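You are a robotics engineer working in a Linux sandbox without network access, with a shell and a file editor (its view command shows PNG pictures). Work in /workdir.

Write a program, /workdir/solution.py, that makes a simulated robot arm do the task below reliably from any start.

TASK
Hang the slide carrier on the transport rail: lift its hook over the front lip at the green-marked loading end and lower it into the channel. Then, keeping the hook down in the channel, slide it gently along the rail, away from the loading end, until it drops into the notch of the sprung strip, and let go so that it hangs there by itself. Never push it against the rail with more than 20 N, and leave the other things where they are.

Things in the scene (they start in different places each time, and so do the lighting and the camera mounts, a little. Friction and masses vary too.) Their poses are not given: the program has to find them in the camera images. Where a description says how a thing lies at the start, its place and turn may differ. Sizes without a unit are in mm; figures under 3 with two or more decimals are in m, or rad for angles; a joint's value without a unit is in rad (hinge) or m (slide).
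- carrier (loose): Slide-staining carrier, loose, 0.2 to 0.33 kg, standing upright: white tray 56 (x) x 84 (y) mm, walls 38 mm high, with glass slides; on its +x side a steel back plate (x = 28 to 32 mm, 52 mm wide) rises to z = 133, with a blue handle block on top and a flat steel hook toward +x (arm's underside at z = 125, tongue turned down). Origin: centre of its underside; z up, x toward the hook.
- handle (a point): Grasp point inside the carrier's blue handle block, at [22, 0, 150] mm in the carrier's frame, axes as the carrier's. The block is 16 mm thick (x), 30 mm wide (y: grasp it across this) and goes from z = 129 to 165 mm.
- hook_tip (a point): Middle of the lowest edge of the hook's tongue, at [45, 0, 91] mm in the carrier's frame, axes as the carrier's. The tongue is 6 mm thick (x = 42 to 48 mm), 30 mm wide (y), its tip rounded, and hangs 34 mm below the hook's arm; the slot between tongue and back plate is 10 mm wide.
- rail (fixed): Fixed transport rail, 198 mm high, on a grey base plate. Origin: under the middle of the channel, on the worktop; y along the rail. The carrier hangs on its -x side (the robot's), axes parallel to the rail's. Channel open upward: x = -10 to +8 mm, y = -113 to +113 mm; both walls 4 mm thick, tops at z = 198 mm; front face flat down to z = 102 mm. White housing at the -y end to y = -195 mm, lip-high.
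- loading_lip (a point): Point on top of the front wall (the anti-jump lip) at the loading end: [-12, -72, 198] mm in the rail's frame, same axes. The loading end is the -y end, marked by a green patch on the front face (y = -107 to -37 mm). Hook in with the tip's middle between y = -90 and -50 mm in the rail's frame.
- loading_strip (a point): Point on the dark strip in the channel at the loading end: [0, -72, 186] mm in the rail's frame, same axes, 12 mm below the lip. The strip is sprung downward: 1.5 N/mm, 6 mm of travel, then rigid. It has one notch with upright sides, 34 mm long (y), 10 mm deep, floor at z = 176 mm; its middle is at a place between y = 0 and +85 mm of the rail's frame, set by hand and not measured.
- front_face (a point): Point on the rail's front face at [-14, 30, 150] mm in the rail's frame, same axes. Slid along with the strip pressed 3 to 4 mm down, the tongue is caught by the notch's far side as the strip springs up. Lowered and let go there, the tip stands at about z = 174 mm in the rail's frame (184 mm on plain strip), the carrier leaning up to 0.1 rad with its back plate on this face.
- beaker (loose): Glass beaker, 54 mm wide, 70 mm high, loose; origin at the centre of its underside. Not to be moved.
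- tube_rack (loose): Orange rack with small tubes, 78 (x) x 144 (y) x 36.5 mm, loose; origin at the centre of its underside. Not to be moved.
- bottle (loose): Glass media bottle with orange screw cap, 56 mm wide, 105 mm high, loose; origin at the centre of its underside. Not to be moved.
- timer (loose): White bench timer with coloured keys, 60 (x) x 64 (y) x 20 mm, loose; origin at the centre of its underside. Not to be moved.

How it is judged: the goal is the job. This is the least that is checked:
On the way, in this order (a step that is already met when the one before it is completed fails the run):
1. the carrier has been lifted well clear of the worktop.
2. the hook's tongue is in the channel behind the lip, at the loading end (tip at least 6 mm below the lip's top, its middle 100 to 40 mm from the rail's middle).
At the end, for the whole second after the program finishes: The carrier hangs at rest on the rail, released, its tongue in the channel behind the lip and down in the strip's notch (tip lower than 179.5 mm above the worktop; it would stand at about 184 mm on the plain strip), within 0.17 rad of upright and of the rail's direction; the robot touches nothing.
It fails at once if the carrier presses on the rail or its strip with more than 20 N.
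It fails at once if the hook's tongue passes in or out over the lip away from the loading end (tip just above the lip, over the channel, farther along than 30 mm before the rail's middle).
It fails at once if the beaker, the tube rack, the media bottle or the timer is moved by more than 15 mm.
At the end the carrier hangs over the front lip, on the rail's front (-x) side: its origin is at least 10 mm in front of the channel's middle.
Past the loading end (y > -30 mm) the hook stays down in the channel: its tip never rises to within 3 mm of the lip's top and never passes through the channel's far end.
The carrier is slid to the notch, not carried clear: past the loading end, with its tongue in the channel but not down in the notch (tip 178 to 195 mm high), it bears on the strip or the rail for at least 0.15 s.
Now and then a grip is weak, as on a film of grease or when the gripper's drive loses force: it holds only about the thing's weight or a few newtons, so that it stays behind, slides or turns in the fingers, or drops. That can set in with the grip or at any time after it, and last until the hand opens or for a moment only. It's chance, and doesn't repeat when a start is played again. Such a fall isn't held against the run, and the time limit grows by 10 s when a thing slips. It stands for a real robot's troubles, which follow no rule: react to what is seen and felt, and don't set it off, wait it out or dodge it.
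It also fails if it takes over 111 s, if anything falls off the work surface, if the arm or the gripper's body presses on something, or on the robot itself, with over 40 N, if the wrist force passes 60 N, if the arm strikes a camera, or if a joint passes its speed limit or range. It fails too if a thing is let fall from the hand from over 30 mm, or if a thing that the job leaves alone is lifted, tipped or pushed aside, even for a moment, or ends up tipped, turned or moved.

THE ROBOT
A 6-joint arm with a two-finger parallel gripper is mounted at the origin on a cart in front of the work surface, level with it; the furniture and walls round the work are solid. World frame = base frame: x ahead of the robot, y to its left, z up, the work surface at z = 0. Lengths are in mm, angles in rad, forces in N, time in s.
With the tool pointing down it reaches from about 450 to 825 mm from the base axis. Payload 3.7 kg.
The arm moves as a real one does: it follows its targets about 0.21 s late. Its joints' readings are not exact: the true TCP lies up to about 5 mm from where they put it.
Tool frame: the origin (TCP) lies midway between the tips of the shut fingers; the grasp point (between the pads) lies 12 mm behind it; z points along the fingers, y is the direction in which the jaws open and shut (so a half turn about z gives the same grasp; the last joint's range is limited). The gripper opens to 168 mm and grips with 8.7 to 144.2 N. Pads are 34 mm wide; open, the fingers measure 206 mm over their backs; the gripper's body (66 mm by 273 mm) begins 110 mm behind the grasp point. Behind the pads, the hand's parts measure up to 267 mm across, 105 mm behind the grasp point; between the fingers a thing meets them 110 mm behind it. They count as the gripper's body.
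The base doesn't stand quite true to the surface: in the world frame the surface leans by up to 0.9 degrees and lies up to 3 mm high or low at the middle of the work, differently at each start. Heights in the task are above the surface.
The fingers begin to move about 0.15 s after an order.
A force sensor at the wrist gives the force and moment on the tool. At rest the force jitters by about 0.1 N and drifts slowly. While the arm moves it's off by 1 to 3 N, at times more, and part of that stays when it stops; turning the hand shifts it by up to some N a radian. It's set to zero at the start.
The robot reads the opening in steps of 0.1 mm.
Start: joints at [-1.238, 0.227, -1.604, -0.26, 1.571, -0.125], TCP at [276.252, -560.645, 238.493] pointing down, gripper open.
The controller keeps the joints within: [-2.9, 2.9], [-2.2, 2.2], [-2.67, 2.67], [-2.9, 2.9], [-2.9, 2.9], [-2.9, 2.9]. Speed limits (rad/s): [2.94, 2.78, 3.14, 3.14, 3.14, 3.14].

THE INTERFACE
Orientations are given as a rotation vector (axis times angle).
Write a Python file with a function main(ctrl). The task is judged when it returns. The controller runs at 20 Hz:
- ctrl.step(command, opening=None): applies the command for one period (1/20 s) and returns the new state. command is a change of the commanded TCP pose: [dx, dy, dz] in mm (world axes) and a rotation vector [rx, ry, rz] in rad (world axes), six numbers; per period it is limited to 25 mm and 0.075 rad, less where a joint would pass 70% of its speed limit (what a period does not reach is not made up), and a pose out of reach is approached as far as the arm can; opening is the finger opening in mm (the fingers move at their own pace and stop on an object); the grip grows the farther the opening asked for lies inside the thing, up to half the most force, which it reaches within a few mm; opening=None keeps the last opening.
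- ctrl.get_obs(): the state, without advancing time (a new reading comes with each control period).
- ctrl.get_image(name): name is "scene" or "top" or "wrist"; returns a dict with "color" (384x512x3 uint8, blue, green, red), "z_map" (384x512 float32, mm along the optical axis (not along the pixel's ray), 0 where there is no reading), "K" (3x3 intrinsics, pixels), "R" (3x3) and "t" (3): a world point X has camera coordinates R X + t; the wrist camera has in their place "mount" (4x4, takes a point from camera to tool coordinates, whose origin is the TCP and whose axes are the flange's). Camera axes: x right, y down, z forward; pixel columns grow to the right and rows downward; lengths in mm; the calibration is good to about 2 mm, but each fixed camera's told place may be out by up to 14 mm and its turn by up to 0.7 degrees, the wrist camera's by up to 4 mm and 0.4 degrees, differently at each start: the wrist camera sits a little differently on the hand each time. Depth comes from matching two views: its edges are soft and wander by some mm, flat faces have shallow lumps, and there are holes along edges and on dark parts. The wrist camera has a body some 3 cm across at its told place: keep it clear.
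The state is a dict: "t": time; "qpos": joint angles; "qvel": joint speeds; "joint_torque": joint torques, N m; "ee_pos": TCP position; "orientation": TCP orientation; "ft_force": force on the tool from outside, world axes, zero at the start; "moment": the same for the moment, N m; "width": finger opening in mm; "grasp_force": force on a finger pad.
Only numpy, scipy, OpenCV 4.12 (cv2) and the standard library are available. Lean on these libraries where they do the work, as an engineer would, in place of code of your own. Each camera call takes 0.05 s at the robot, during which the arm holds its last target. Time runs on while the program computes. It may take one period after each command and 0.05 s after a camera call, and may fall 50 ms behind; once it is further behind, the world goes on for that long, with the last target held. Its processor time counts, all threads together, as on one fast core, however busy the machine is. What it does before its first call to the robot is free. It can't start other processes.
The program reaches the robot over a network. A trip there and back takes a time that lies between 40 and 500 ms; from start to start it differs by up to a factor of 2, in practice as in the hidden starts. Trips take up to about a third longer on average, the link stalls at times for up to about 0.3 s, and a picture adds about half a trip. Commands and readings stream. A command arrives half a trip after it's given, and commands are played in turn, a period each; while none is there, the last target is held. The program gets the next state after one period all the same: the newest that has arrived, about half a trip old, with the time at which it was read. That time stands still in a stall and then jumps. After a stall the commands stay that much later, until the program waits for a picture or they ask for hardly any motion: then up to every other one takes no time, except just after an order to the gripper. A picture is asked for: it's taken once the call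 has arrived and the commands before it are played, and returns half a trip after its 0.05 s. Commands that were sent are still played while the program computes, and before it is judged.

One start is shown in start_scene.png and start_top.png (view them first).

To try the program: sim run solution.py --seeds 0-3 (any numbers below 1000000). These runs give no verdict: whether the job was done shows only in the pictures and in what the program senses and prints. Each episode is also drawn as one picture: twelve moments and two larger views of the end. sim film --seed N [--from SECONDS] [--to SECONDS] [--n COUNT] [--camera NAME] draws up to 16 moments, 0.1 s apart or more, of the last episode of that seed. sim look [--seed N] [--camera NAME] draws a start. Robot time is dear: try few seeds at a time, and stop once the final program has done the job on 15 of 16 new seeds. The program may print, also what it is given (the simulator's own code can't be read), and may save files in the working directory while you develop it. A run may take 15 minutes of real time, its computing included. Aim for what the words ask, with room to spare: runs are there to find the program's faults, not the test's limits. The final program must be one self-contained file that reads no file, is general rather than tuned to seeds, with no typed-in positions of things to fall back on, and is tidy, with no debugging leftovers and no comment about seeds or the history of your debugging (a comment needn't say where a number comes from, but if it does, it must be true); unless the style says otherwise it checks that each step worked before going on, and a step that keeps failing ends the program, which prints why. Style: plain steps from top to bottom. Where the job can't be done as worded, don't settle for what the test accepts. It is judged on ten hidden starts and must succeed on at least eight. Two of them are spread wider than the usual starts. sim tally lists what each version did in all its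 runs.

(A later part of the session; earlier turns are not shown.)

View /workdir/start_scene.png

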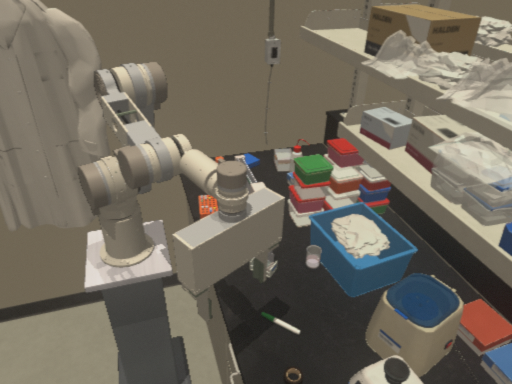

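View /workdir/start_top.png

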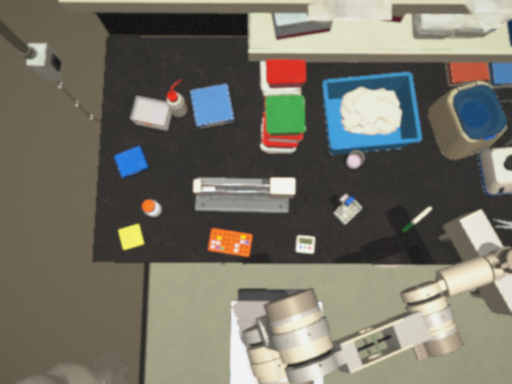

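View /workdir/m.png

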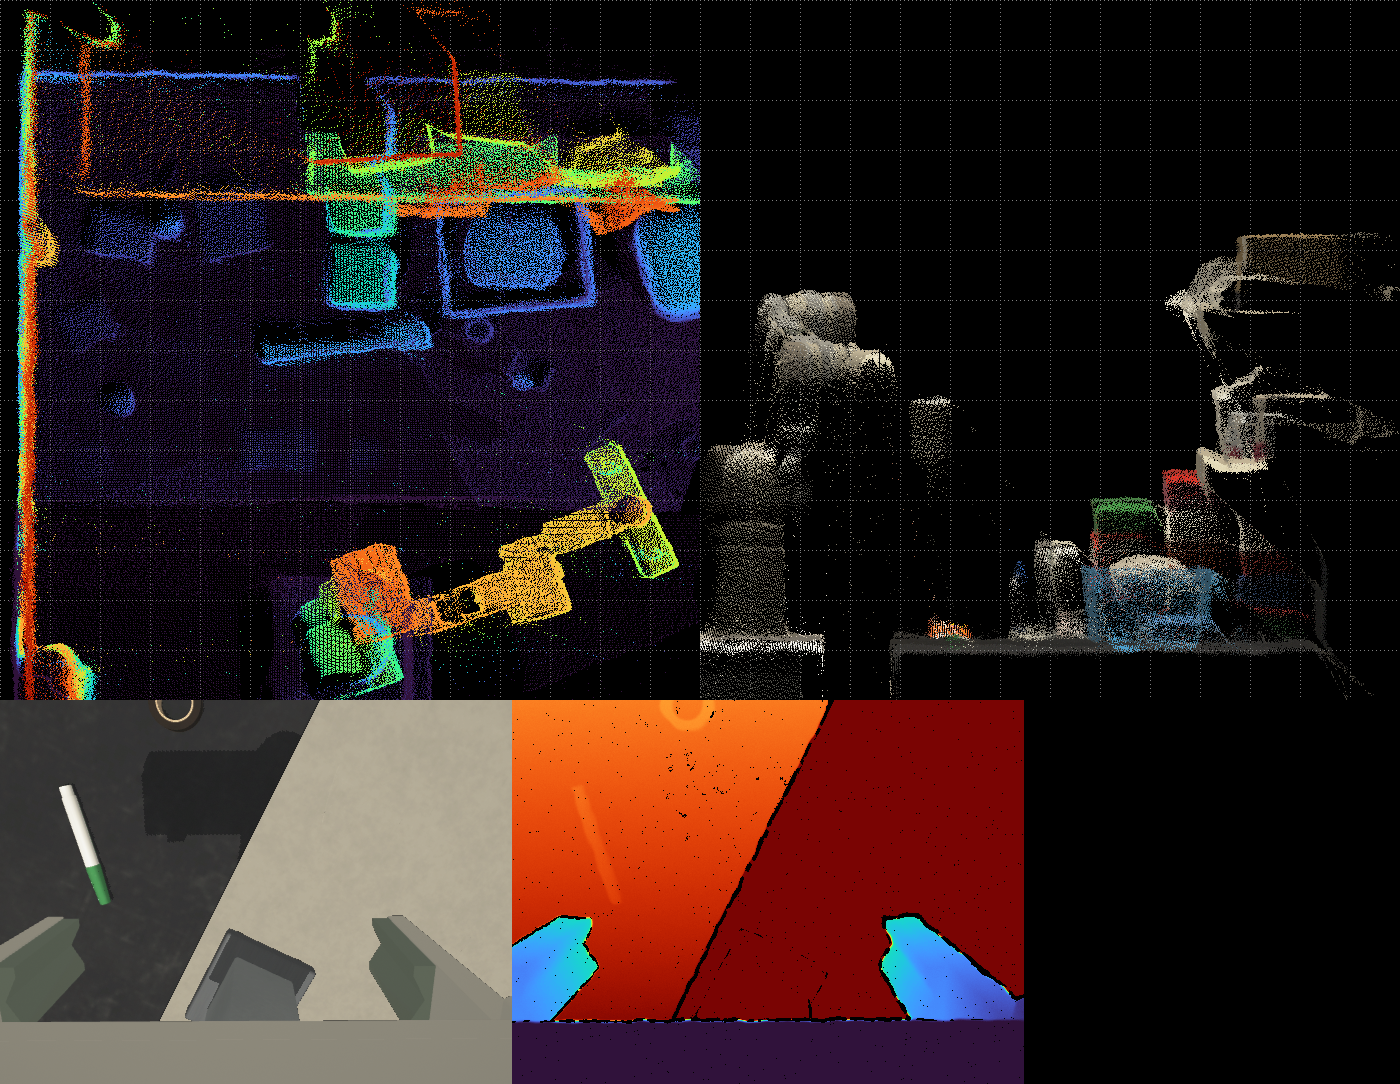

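```bash
cd /workdir; cat > dev/p1.py <<'E'
import pickle, numpy as np, cv2
from scipy.spatial.transform import Rotation as Rot
def cloud(im,o=None):
    K=im['K'];z=im['z_map'];v,u=np.mgrid[:384,:512]
    P=np.stack([(u-K[0,2])/K[0,0]*z,(v-K[1,2])/K[1,1]*z,z],-1)
    if 'R' in im: return (P-im['t'])@im['R']
    M=im['mount'];R=Rot.from_rotvec(o['orientation']).as_matrix()
    return (P@M[:3,:3].T+M[:3,3])@R.T+o['ee_pos']
def down(y): return Rot.from_euler('z',y)*Rot.from_euler('x',np.pi)
def main(ctrl):
    o=ctrl.get_obs(); S={'p':o['ee_pos'].copy(),'R':Rot.from_rotvec(o['orientation'])}
    D={'log':[]}
    def step(d,op=None):
        o=ctrl.step(d,op);D['log'].append((o,S['p'].copy()));return o
    def move(p,R,v=220):
        p=np.array(p,float);p0=S['p'].copy();R0=S['R'];w=(R*R0.inv()).as_rotvec()
        n=int(max(np.linalg.norm(p-p0)/v,np.linalg.norm(w)/0.8,0.4)*1.5*20)+1
        s=np.linspace(0,1,n+1);s=s*s*(3-2*s)
        for d in np.diff(s):
            S['p']=S['p']+d*(p-p0);step(np.r_[d*(p-p0),d*w])
        S['R']=R
    def wait(n,op=None):
        for i in range(n): o=step(np.zeros(6),op)
    def snap(name):
        wait(10);im=ctrl.get_image('wrist');o=ctrl.get_obs();D[name]=(im,o);print(name,o['t'],(o['ee_pos']-S['p']).round(2),o['ft_force'].round(2),o['qpos'].round(2));return im,o
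    im=ctrl.get_image('top');D['top']=im
    P=cloud(im);ok=im['z_map']>0
    area=ok&(P[...,0]>320)&(P[...,0]<800)&(np.abs(P[...,1])<520)
    h=P[...,2]-np.median(P[...,2][area&(im['color'].max(2)<80)])
    n,l,st,_=cv2.connectedComponentsWithStats((area&(h>175)&(h<225)).astype(np.uint8))
    best=None
    for i in range(1,n):
        if st[i,4]<300: continue
        q=P[l==i][:,:2].astype(np.float32);c,s,a=cv2.minAreaRect(q)
        print(c,s,a)
        if 280<max(s)<370 and min(s)<90: best=q
    c=best.mean(0);d=np.linalg.svd(best-c,full_matrices=False)[2][0];d*=np.sign(d[1]);t=(best-c)@d
    q=best[(t>t.min()+100)];c=q.mean(0);d=np.linalg.svd(q-c,full_matrices=False)[2][0];d*=np.sign(d[1]);t=(best-c)@d
    c=c+d*(t.min()+195);yaw=np.arctan2(-d[0],d[1]);e=np.array([d[1],-d[0]]);print('rail',c,yaw)
    hsv=cv2.cvtColor(im['color'],cv2.COLOR_BGR2HSV)
    m=area&(hsv[...,0]>100)&(hsv[...,0]<125)&(hsv[...,1]>120)&(h>135)&(h<185)&(P[...,0]<640)
    H=np.median(P[m],0);print('handle',H,m.sum())
    D['rail']=(c,yaw);D['H']=H
    move(S['p']+[0,0,60],S['R'])
    move([H[0]-20,H[1],280],down(0));snap('c0')
    move([H[0]-20,H[1],200],down(0));snap('c1')
    move([H[0]-20,H[1],300],down(0))
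    move([*(c-e*40-d*30),300],down(yaw));snap('r0')
    move([*(c-e*90-d*60),240],down(yaw));snap('r1')
    move([*(c-e*90+d*50),240],down(yaw));snap('r2')
    move([*(c-e*30+d*50),240],down(yaw));snap('r3')
    move([*(c-e*30-d*60),240],down(yaw));snap('r4')
    wait(25,30);snap('r5')
    pickle.dump(D,open('/workdir/dev/p1_%d.pkl'%int(abs(im['t'][0])*1000),'wb'))
E
sim run dev/p1.py --seeds 0-1; ls dev pics
```

```text
seed 0: ran (23.24 s)
  peaks (forces smoothed over 0.04 s; joint_speed as a share of its limit): {'wrist_N': 2.2, 'joint_speed': 0.19}
  printed:
    (614.135009765625, 12.076507568359375) (47.439231872558594, 322.4700622558594) 7.825934410095215
    rail [600.177    43.99003] 0.095049486
    handle [ 540.92680021 -347.08765101  160.03310248] 29
    c0 4.7333 [ 0.09 -0.55  0.93] [-1.24 -0.52 -0.05] [-0.71  0.2  -1.5  -0.13  1.57 -0.71]
    c1 6.6583 [ 0.22 -0.53  1.15] [-1.09 -0.32 -0.01] [-0.71  0.26 -1.68 -0.37  1.57 -0.71]
    r0 11.1417 [ 0.15 -0.65  0.92] [-1.53 -0.64  0.05] [-0.12  0.01 -1.66 -0.09  1.57 -0.22]
    r1 13.1 [ 0.23 -0.47  0.96] [-1.16 -0.39 -0.06] [-0.2  -0.1  -1.95 -0.28  1.57 -0.29]
    r2 15.2 [ 0.18 -0.58  0.9 ] [-1.42 -0.68 -0.03] [ 0.01 -0.11 -1.96 -0.28  1.57 -0.08]
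    r3 17.1083 [ 0.12 -0.48  1.04] [-1.33 -0.49  0.17] [ 0.02  0.07 -1.78 -0.28  1.57 -0.07]
    r4 19.1417 [ 0.14 -0.35  0.91] [-1.39 -0.6  -0.06] [-0.17  0.08 -1.77 -0.28  1.57 -0.26]
    r5 21.7083 [ 0.14 -0.44  0.89] [-1.22 -0.38 -0.15] [-0.17  0.08 -1.77 -0.28  1.57 -0.26]
seed 1: ran (21.11 s)
  peaks (forces smoothed over 0.04 s; joint_speed as a share of its limit): {'wrist_N': 2.24, 'joint_speed': 0.19}
  printed:
    (514.1022338867188, 40.52759552001953) (55.77488327026367, 331.1908264160156) 13.636723518371582
    rail [494.7886    66.365685] 0.2225215
    handle [ 471.0078649  -331.93287394  143.7394107 ] 23
    c0 4.225 [-0.05 -0.31  0.18] [ 0.33  0.93 -0.2 ] [-0.77  0.01 -1.72 -0.16  1.57 -0.77]
    c1 5.9333 [ 0.15 -0.22  0.46] [ 0.29  0.82 -0.05] [-0.77  0.08 -1.9  -0.41  1.57 -0.77]
    r0 10.2167 [ 0.05 -0.22  0.13] [0.4  0.92 0.  ] [-0.11 -0.3  -1.92 -0.05  1.57 -0.33]
    r1 11.925 [ 0.15 -0.09  0.21] [0.38 0.94 0.06] [-0.22 -0.42 -2.18 -0.19  1.57 -0.44]
    r2 13.7917 [ 0.19 -0.37  0.36] [ 0.52  1.07 -0.08] [ 0.04 -0.47 -2.21 -0.17  1.57 -0.18]
    r3 15.5083 [-0.01 -0.2   0.32] [ 0.39  1.1  -0.04] [ 0.07 -0.26 -2.08 -0.25  1.57 -0.16]
    r4 17.3167 [0.02 0.06 0.18] [ 0.32  1.04 -0.06] [-0.16 -0.22 -2.05 -0.26  1.57 -0.38]
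    r5 19.6417 [ 0.06 -0.14  0.15] [0.3  1.   0.09] [-0.16 -0.22 -2.05 -0.26  1.57 -0.38]
seed 0 drawn, picture: /workdir/pics/film_4_0.png
seed 1 drawn, picture: /workdir/pics/film_4_1.png
2 run
dev:
p0.py
p0_80951.pkl
p0_86006.pkl
p1.py
p1_80951.pkl
p1_86006.pkl
u.py
v.py

pics:
film_4_0.png
film_4_1.png
look_1.png
look_2.png
look_3.png
look_4.png
look_5.png
look_6.png
look_7.png
look_8.png
```

```bash
cd /workdir; python3 -c "
import sys;sys.path.insert(0,'dev')
from u import *
for f in ('80951','86006'):
  d=pickle.load(open(f'dev/p1_{f}.pkl','rb'));rows=[]
  for n in ('c0','c1','r0','r1','r2','r3','r4','r5'):
    im,o=d[n];P=cloud(im,o)
    rows.append(np.hstack([im['color'],cm(P[...,2],*((0,180) if n[0]=='c' else (160,210)),im['z_map']>0)]))
  cv2.imwrite(f'm{f}.png',np.hstack([np.vstack(rows[:4]),np.vstack(rows[4:])]))
"
```

View /workdir/m80951.png

View /workdir/m86006.png

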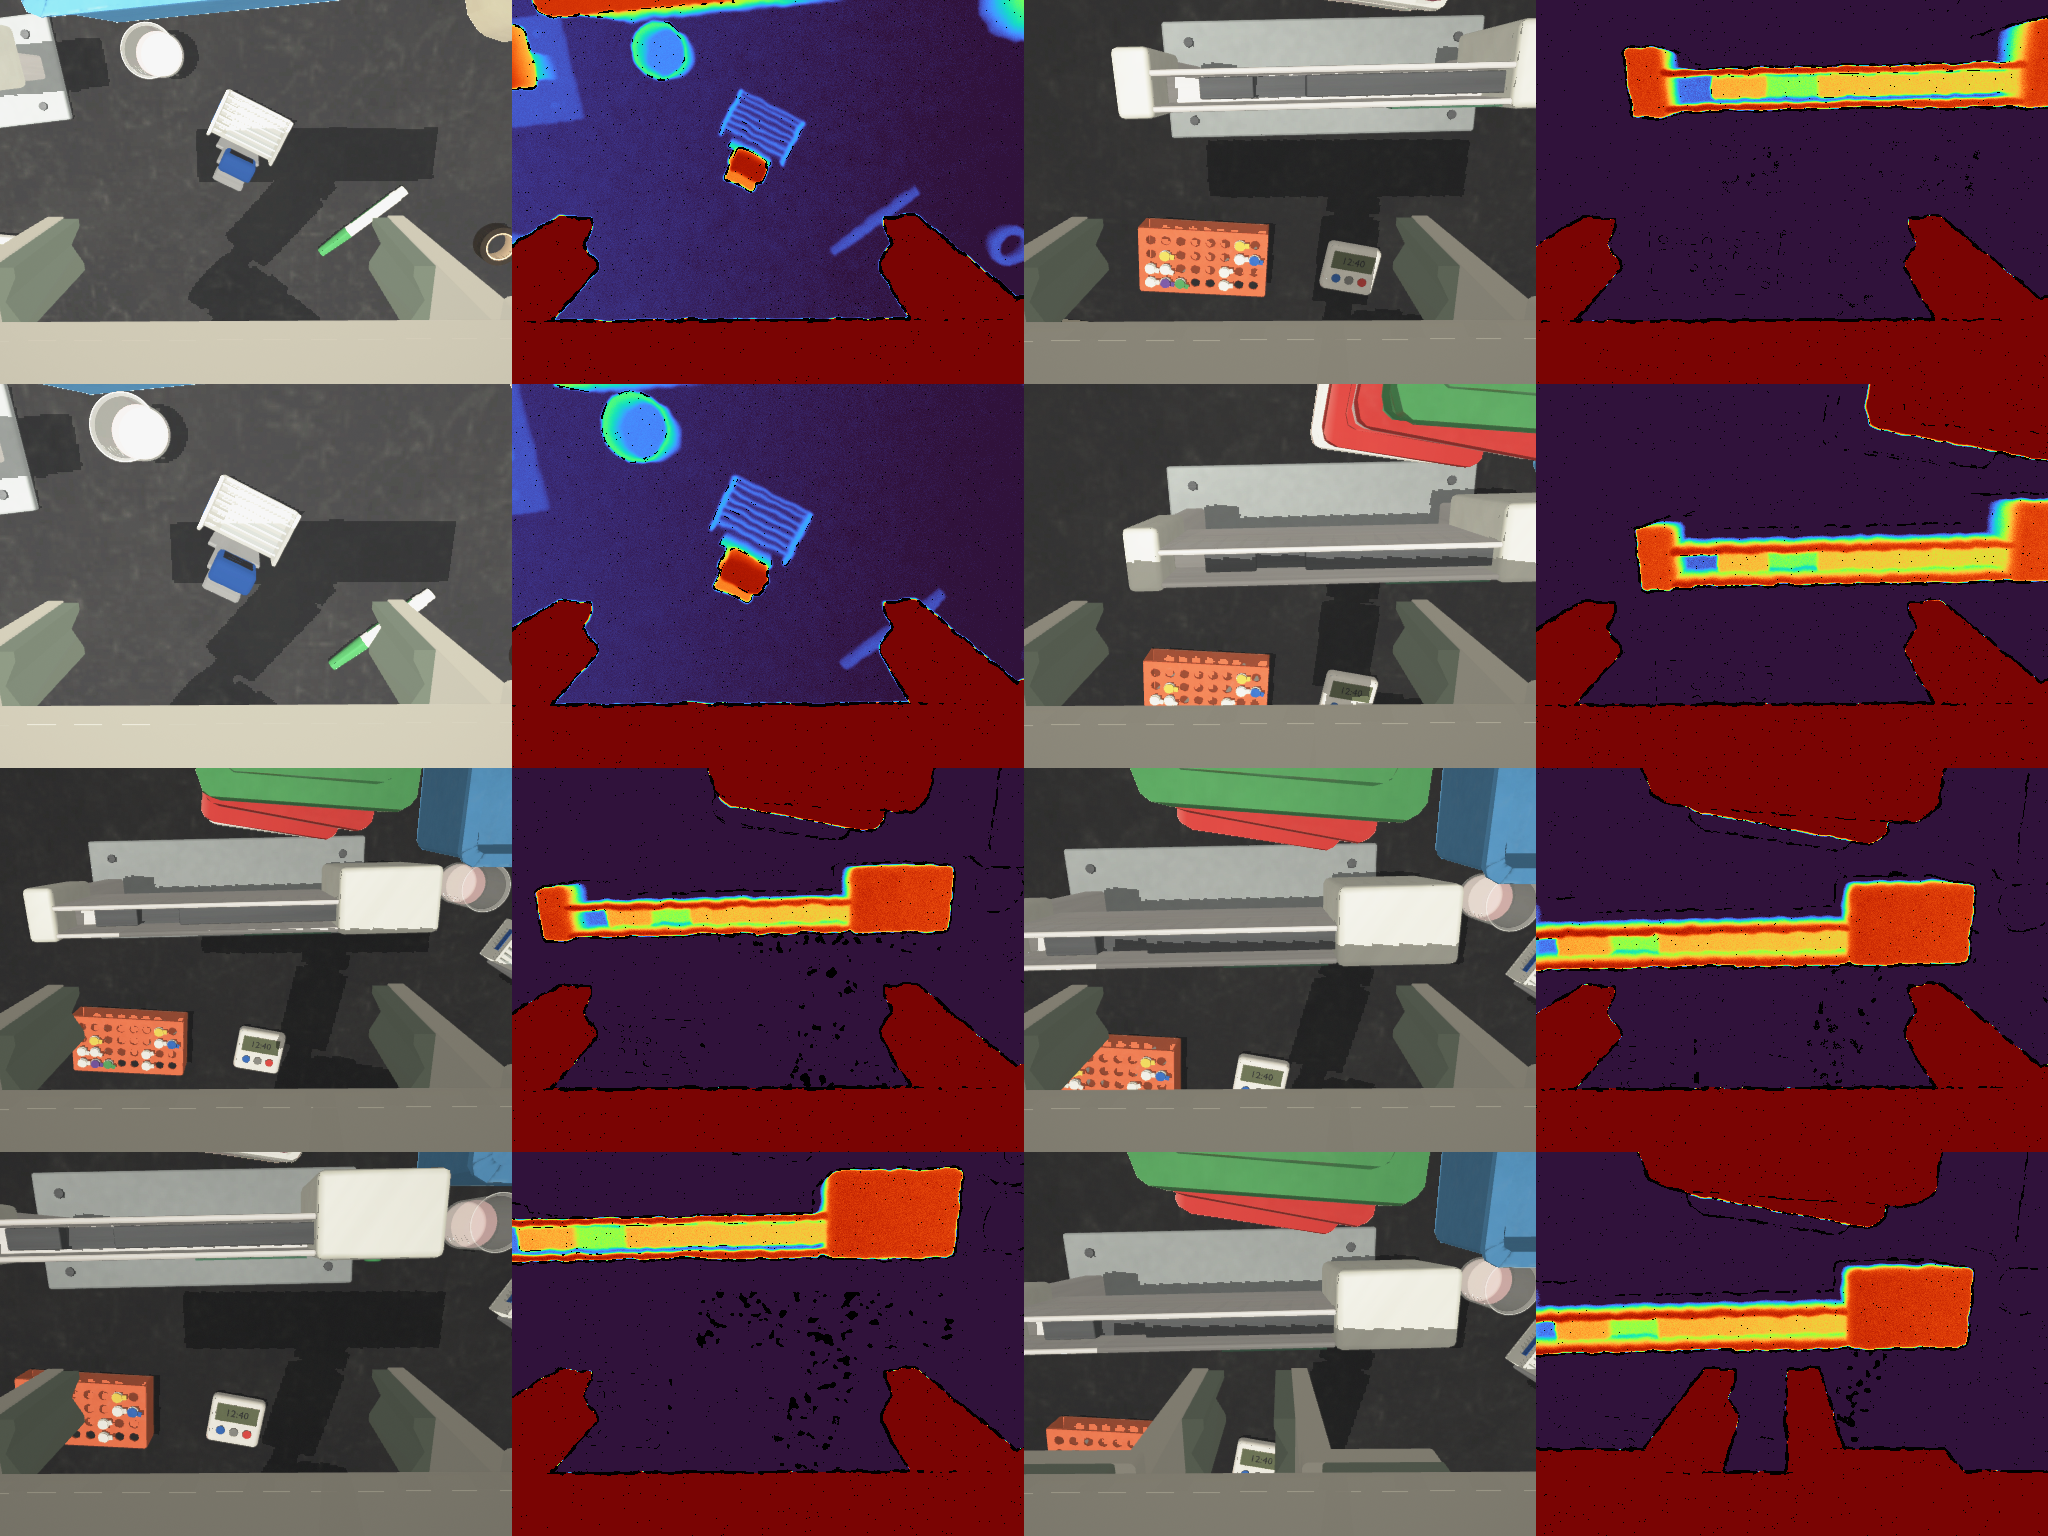

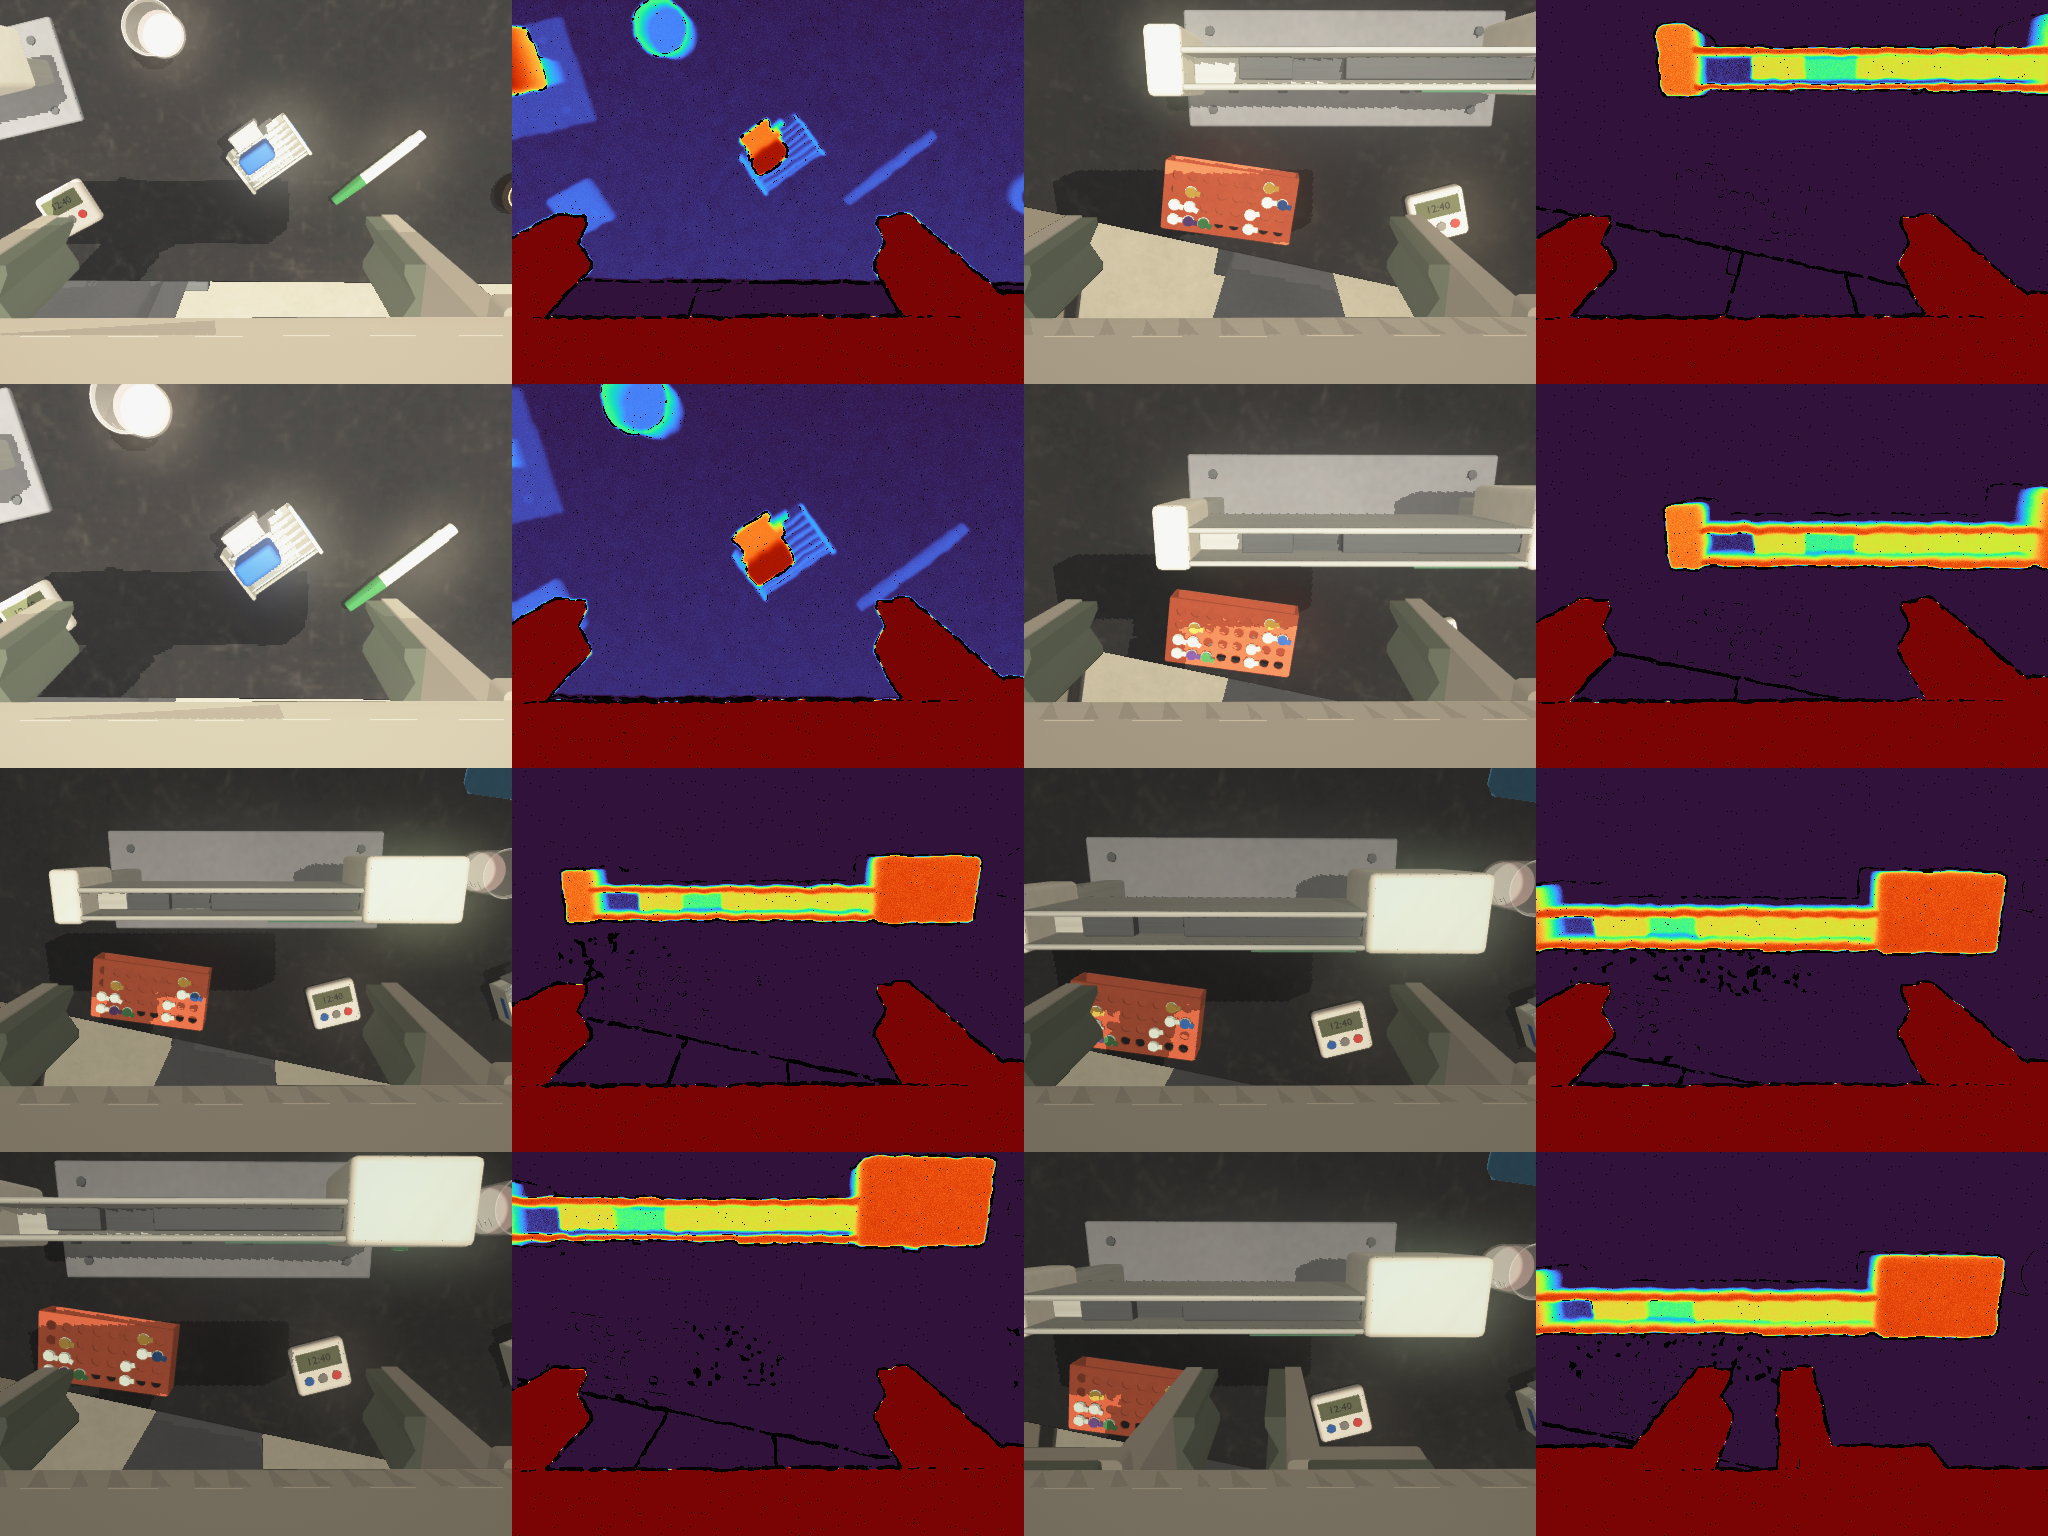

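```bash
cd /workdir; rm pics/look_*; for s in $(seq 6 29); do sim look --seed $s --camera top; done > looks.txt; python3 -c "
import cv2,numpy as np
fs=[l.split()[-1] for l in open('looks.txt')]
c=[cv2.resize(cv2.imread(f)[125:275,125:425],None,fx=1.6,fy=1.6,interpolation=cv2.INTER_CUBIC) for f in fs]
cv2.imwrite('m.png',np.vstack([np.hstack(c[i:i+4]) for i in range(0,24,4)]))
import sys;sys.path.insert(0,'dev')
from u import *
r=[]
for f in ('80951','86006'):
  d=pickle.load(open(f'dev/p1_{f}.pkl','rb'))
  im,o=d['c1'];P=cloud(im,o)
  r.append(np.hstack([cv2.resize(x[80:230,180:340],None,fx=4,fy=4,interpolation=0) for x in (im['color'],cm(P[...,2],100,175,im['z_map']>0))]+[cv2.resize(d['r5'][0]['color'][200:350,150:310],None,fx=4,fy=4,interpolation=0)]))
cv2.imwrite('m2.png',np.vstack(r))
"
```

View /workdir/m.png

View /workdir/m2.png

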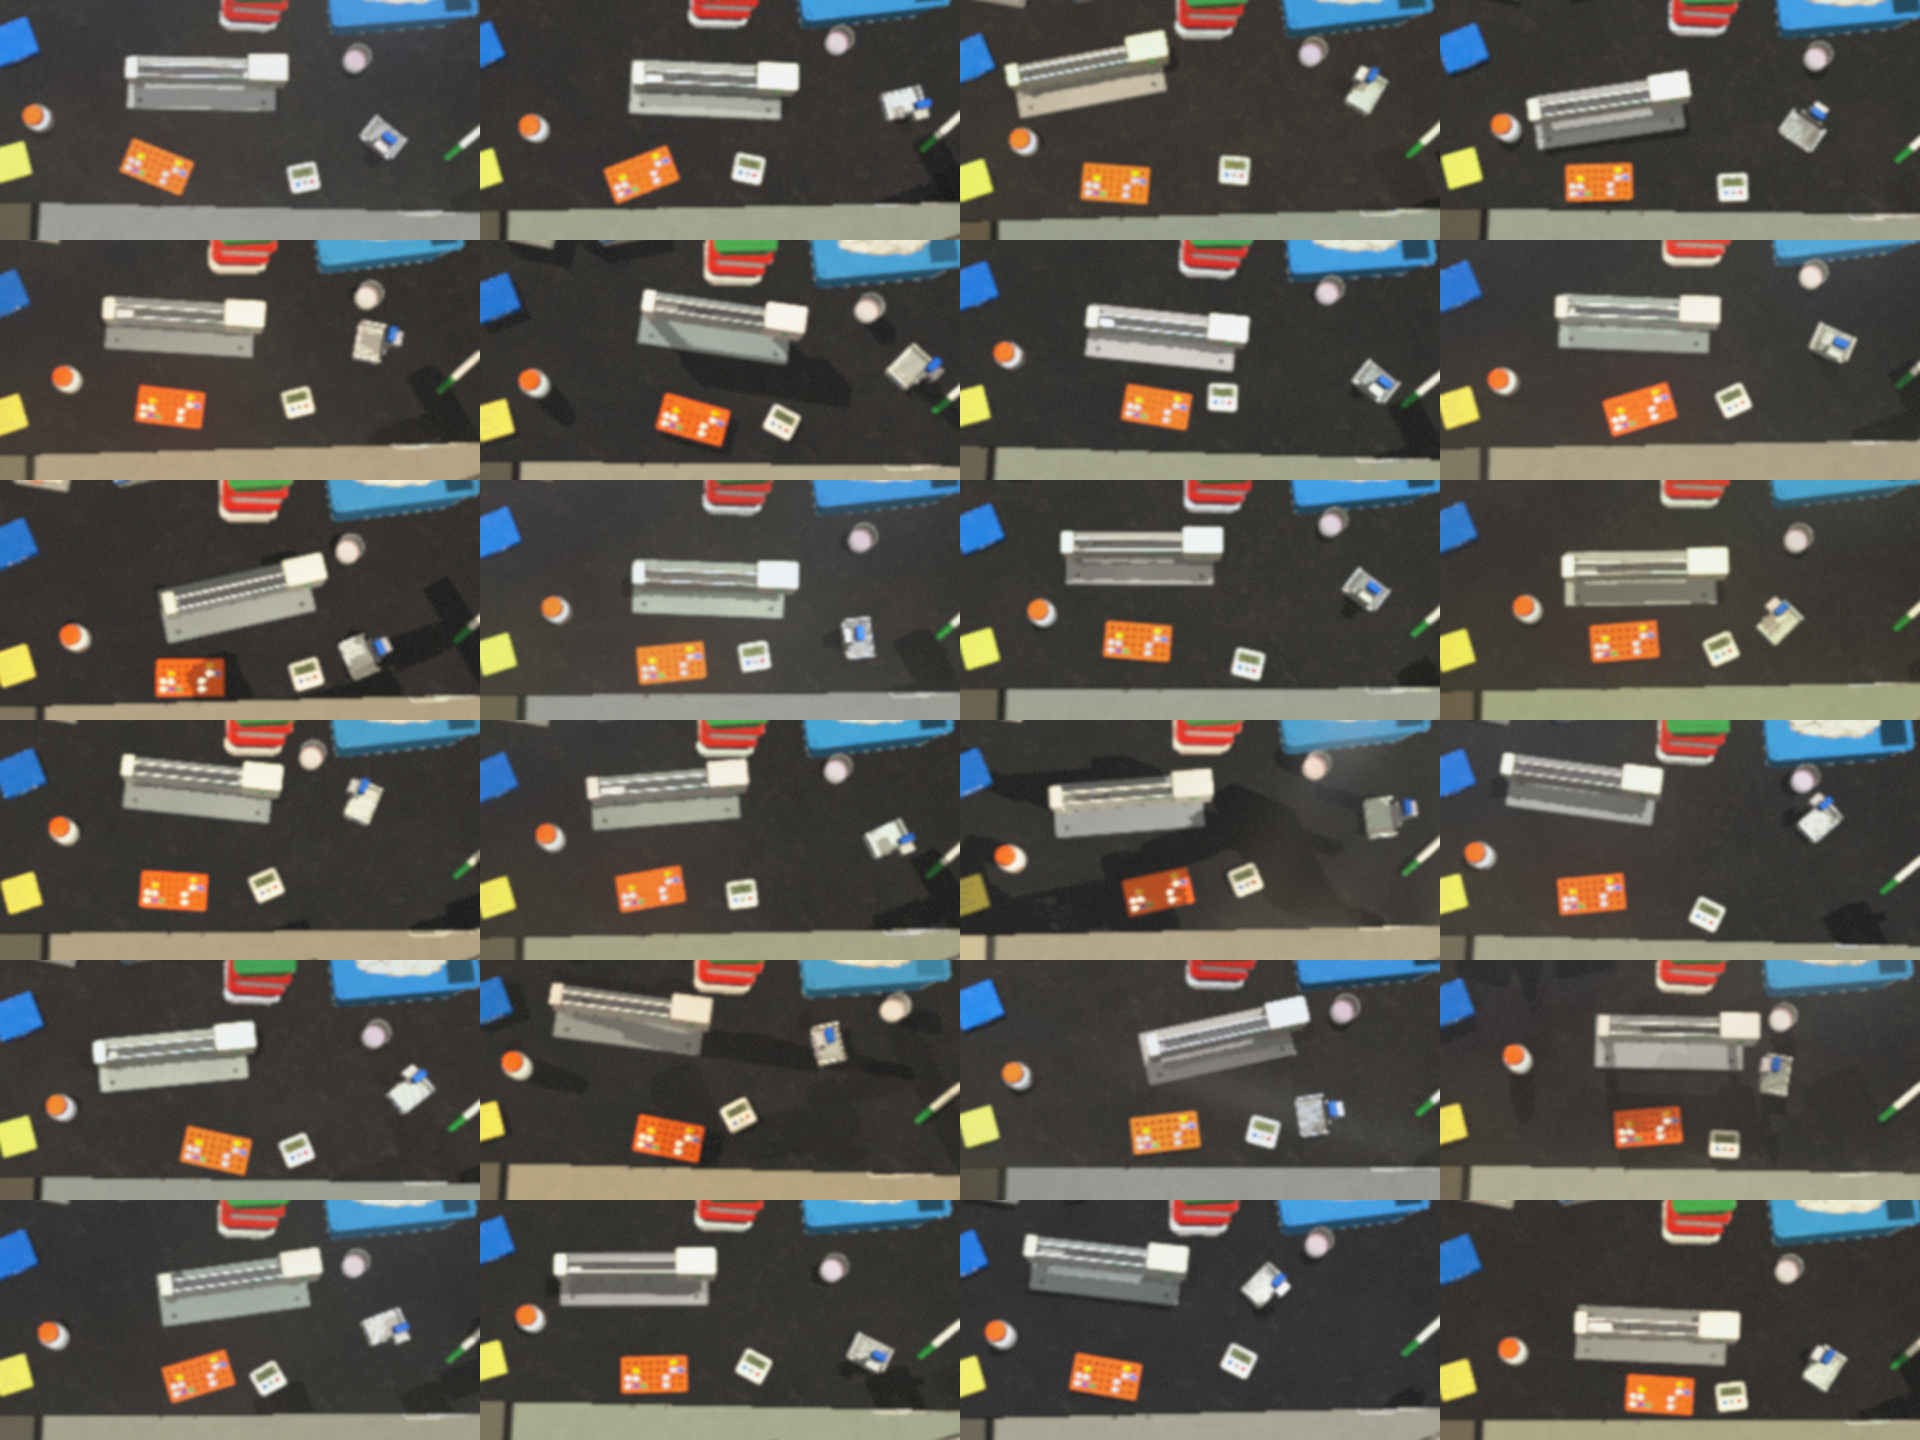

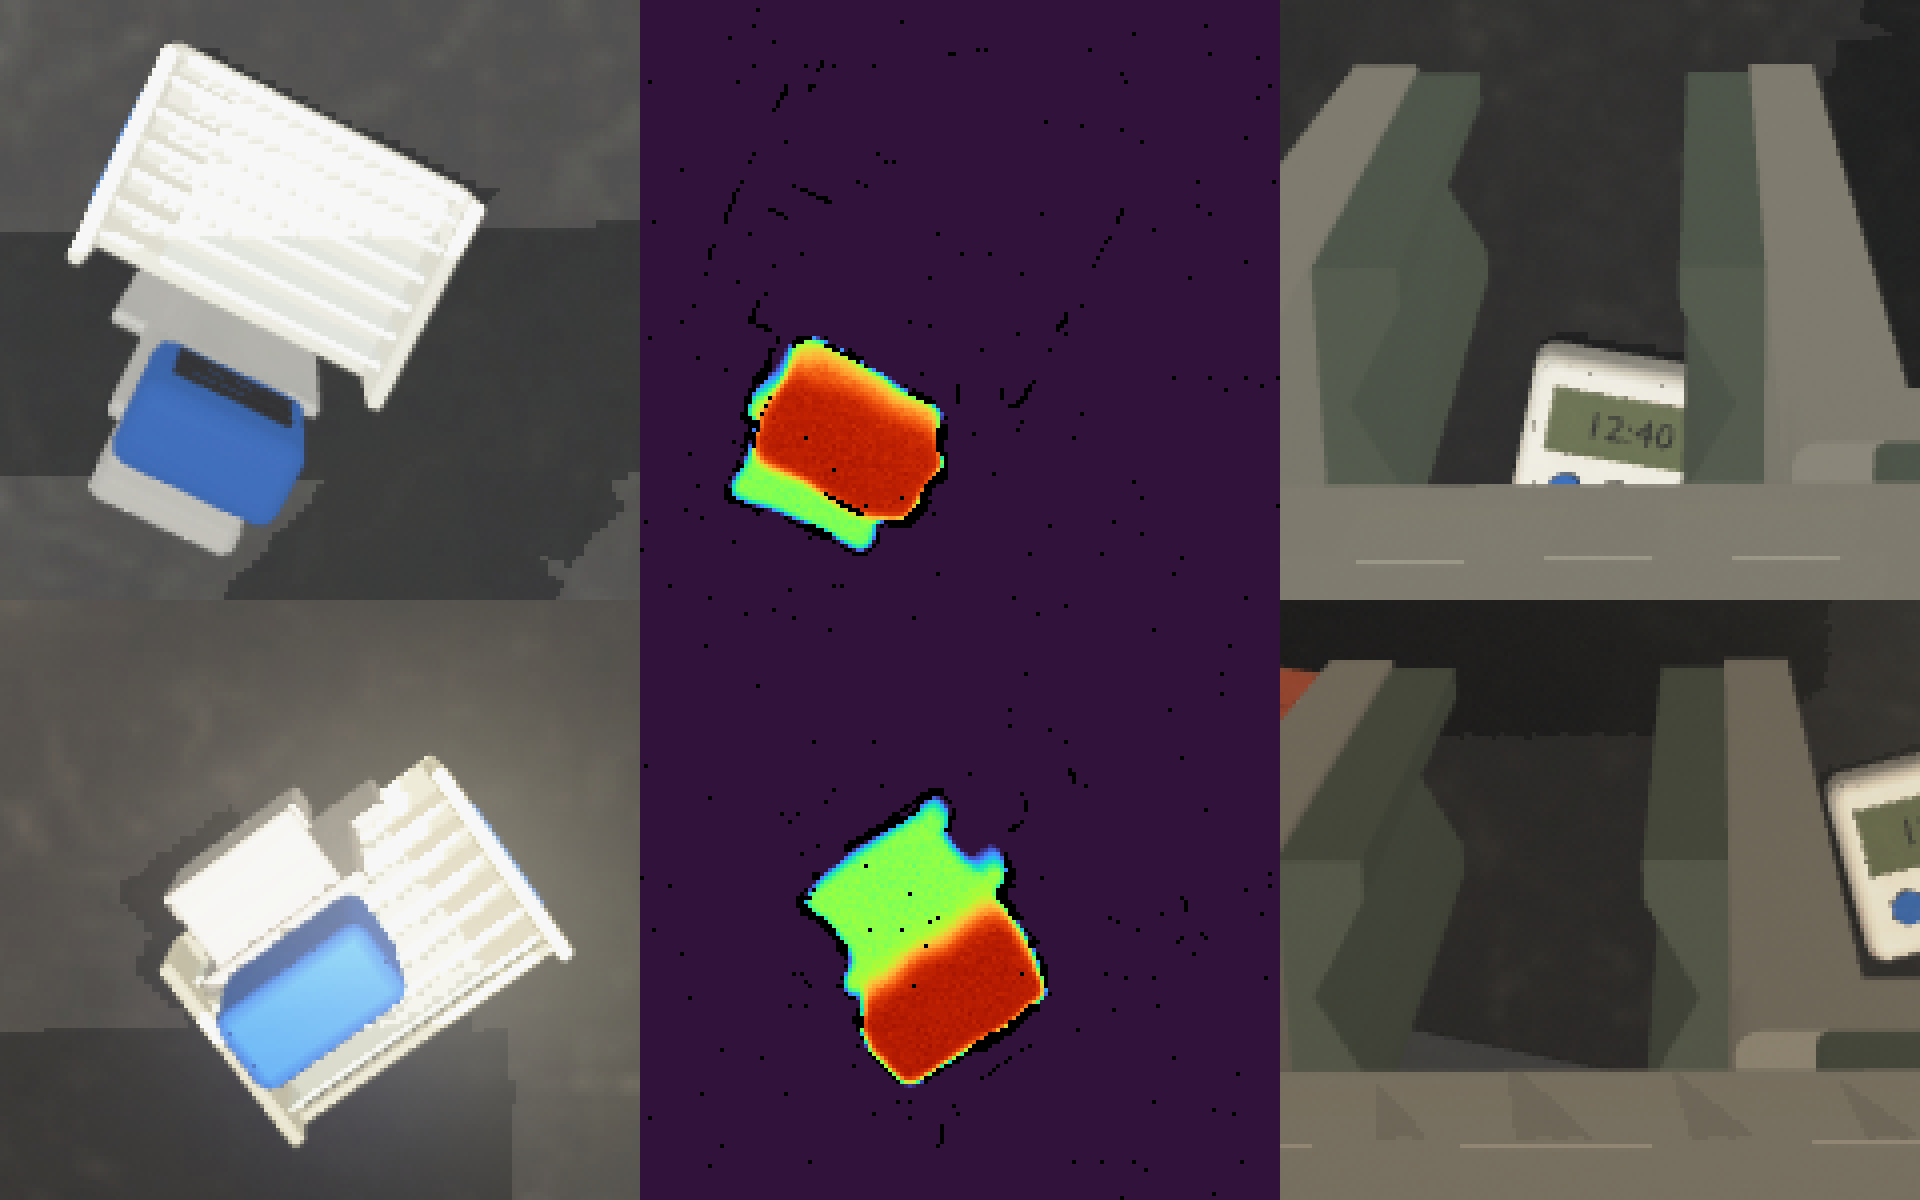

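```bash
cd /workdir; cat > dev/a1.py <<'E'
import sys;sys.path.insert(0,'dev')
from u import *
np.set_printoptions(linewidth=200,suppress=True,precision=2)
out=[]
for f in ('80951','86006'):
  d=pickle.load(open(f'dev/p1_{f}.pkl','rb'));c,yaw=d['rail']
  R=Rot.from_euler('z',yaw).as_matrix()
  col=[]
  for n in ('r0','r1','r3'):
    im,o=d[n];ok=im['z_map']>0;P=(cloud(im,o)[ok]-[*c,0])@R;C=im['color'][ok]
    k=(np.abs(P[:,0])<80)&(P[:,1]>-215)&(P[:,1]<160)&(P[:,2]<215);P=P[k];C=C[k]
    img=np.zeros((400,1000,3),np.uint8)
    od=np.argsort(P[:,2]);u=((160-P[od,1])*2).astype(int);v=((80-P[od,0])*2).astype(int)
    img[v,u]=cm(P[od,2:3],160,210)[:,0];img=cv2.dilate(img,np.ones((2,2)))
    k=(P[:,1]>-90)&(P[:,1]<-40)&(P[:,2]>140)&(np.abs(P[:,0])<30)
    img[((212-P[k,2])*4).astype(int),(875+P[k,0]*4).astype(int)]=255
    col.append(img)
  out.append(np.vstack(col))
  L=d['log'];t=np.array([o['t'] for o,_ in L]);F=np.array([o['ft_force'] for o,_ in L]);E=np.array([o['ee_pos'] for o,_ in L]);Cm=np.array([p for _,p in L])
  img=np.zeros((300,1000,3),np.uint8)
  for j,cl in enumerate([(0,0,255),(0,255,0),(255,128,0)]):
    cv2.polylines(img,[np.c_[t*42,150-F[:,j]*40].astype(np.int32)],False,cl)
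  cv2.polylines(img,[np.c_[t*42,300-np.linalg.norm(E-Cm,axis=1)/2].astype(np.int32)],False,(128,128,128))
  out[-1]=np.vstack([out[-1],img])
cv2.imwrite('m.png',np.hstack(out))
E
python3 dev/a1.py
```

View /workdir/m.png

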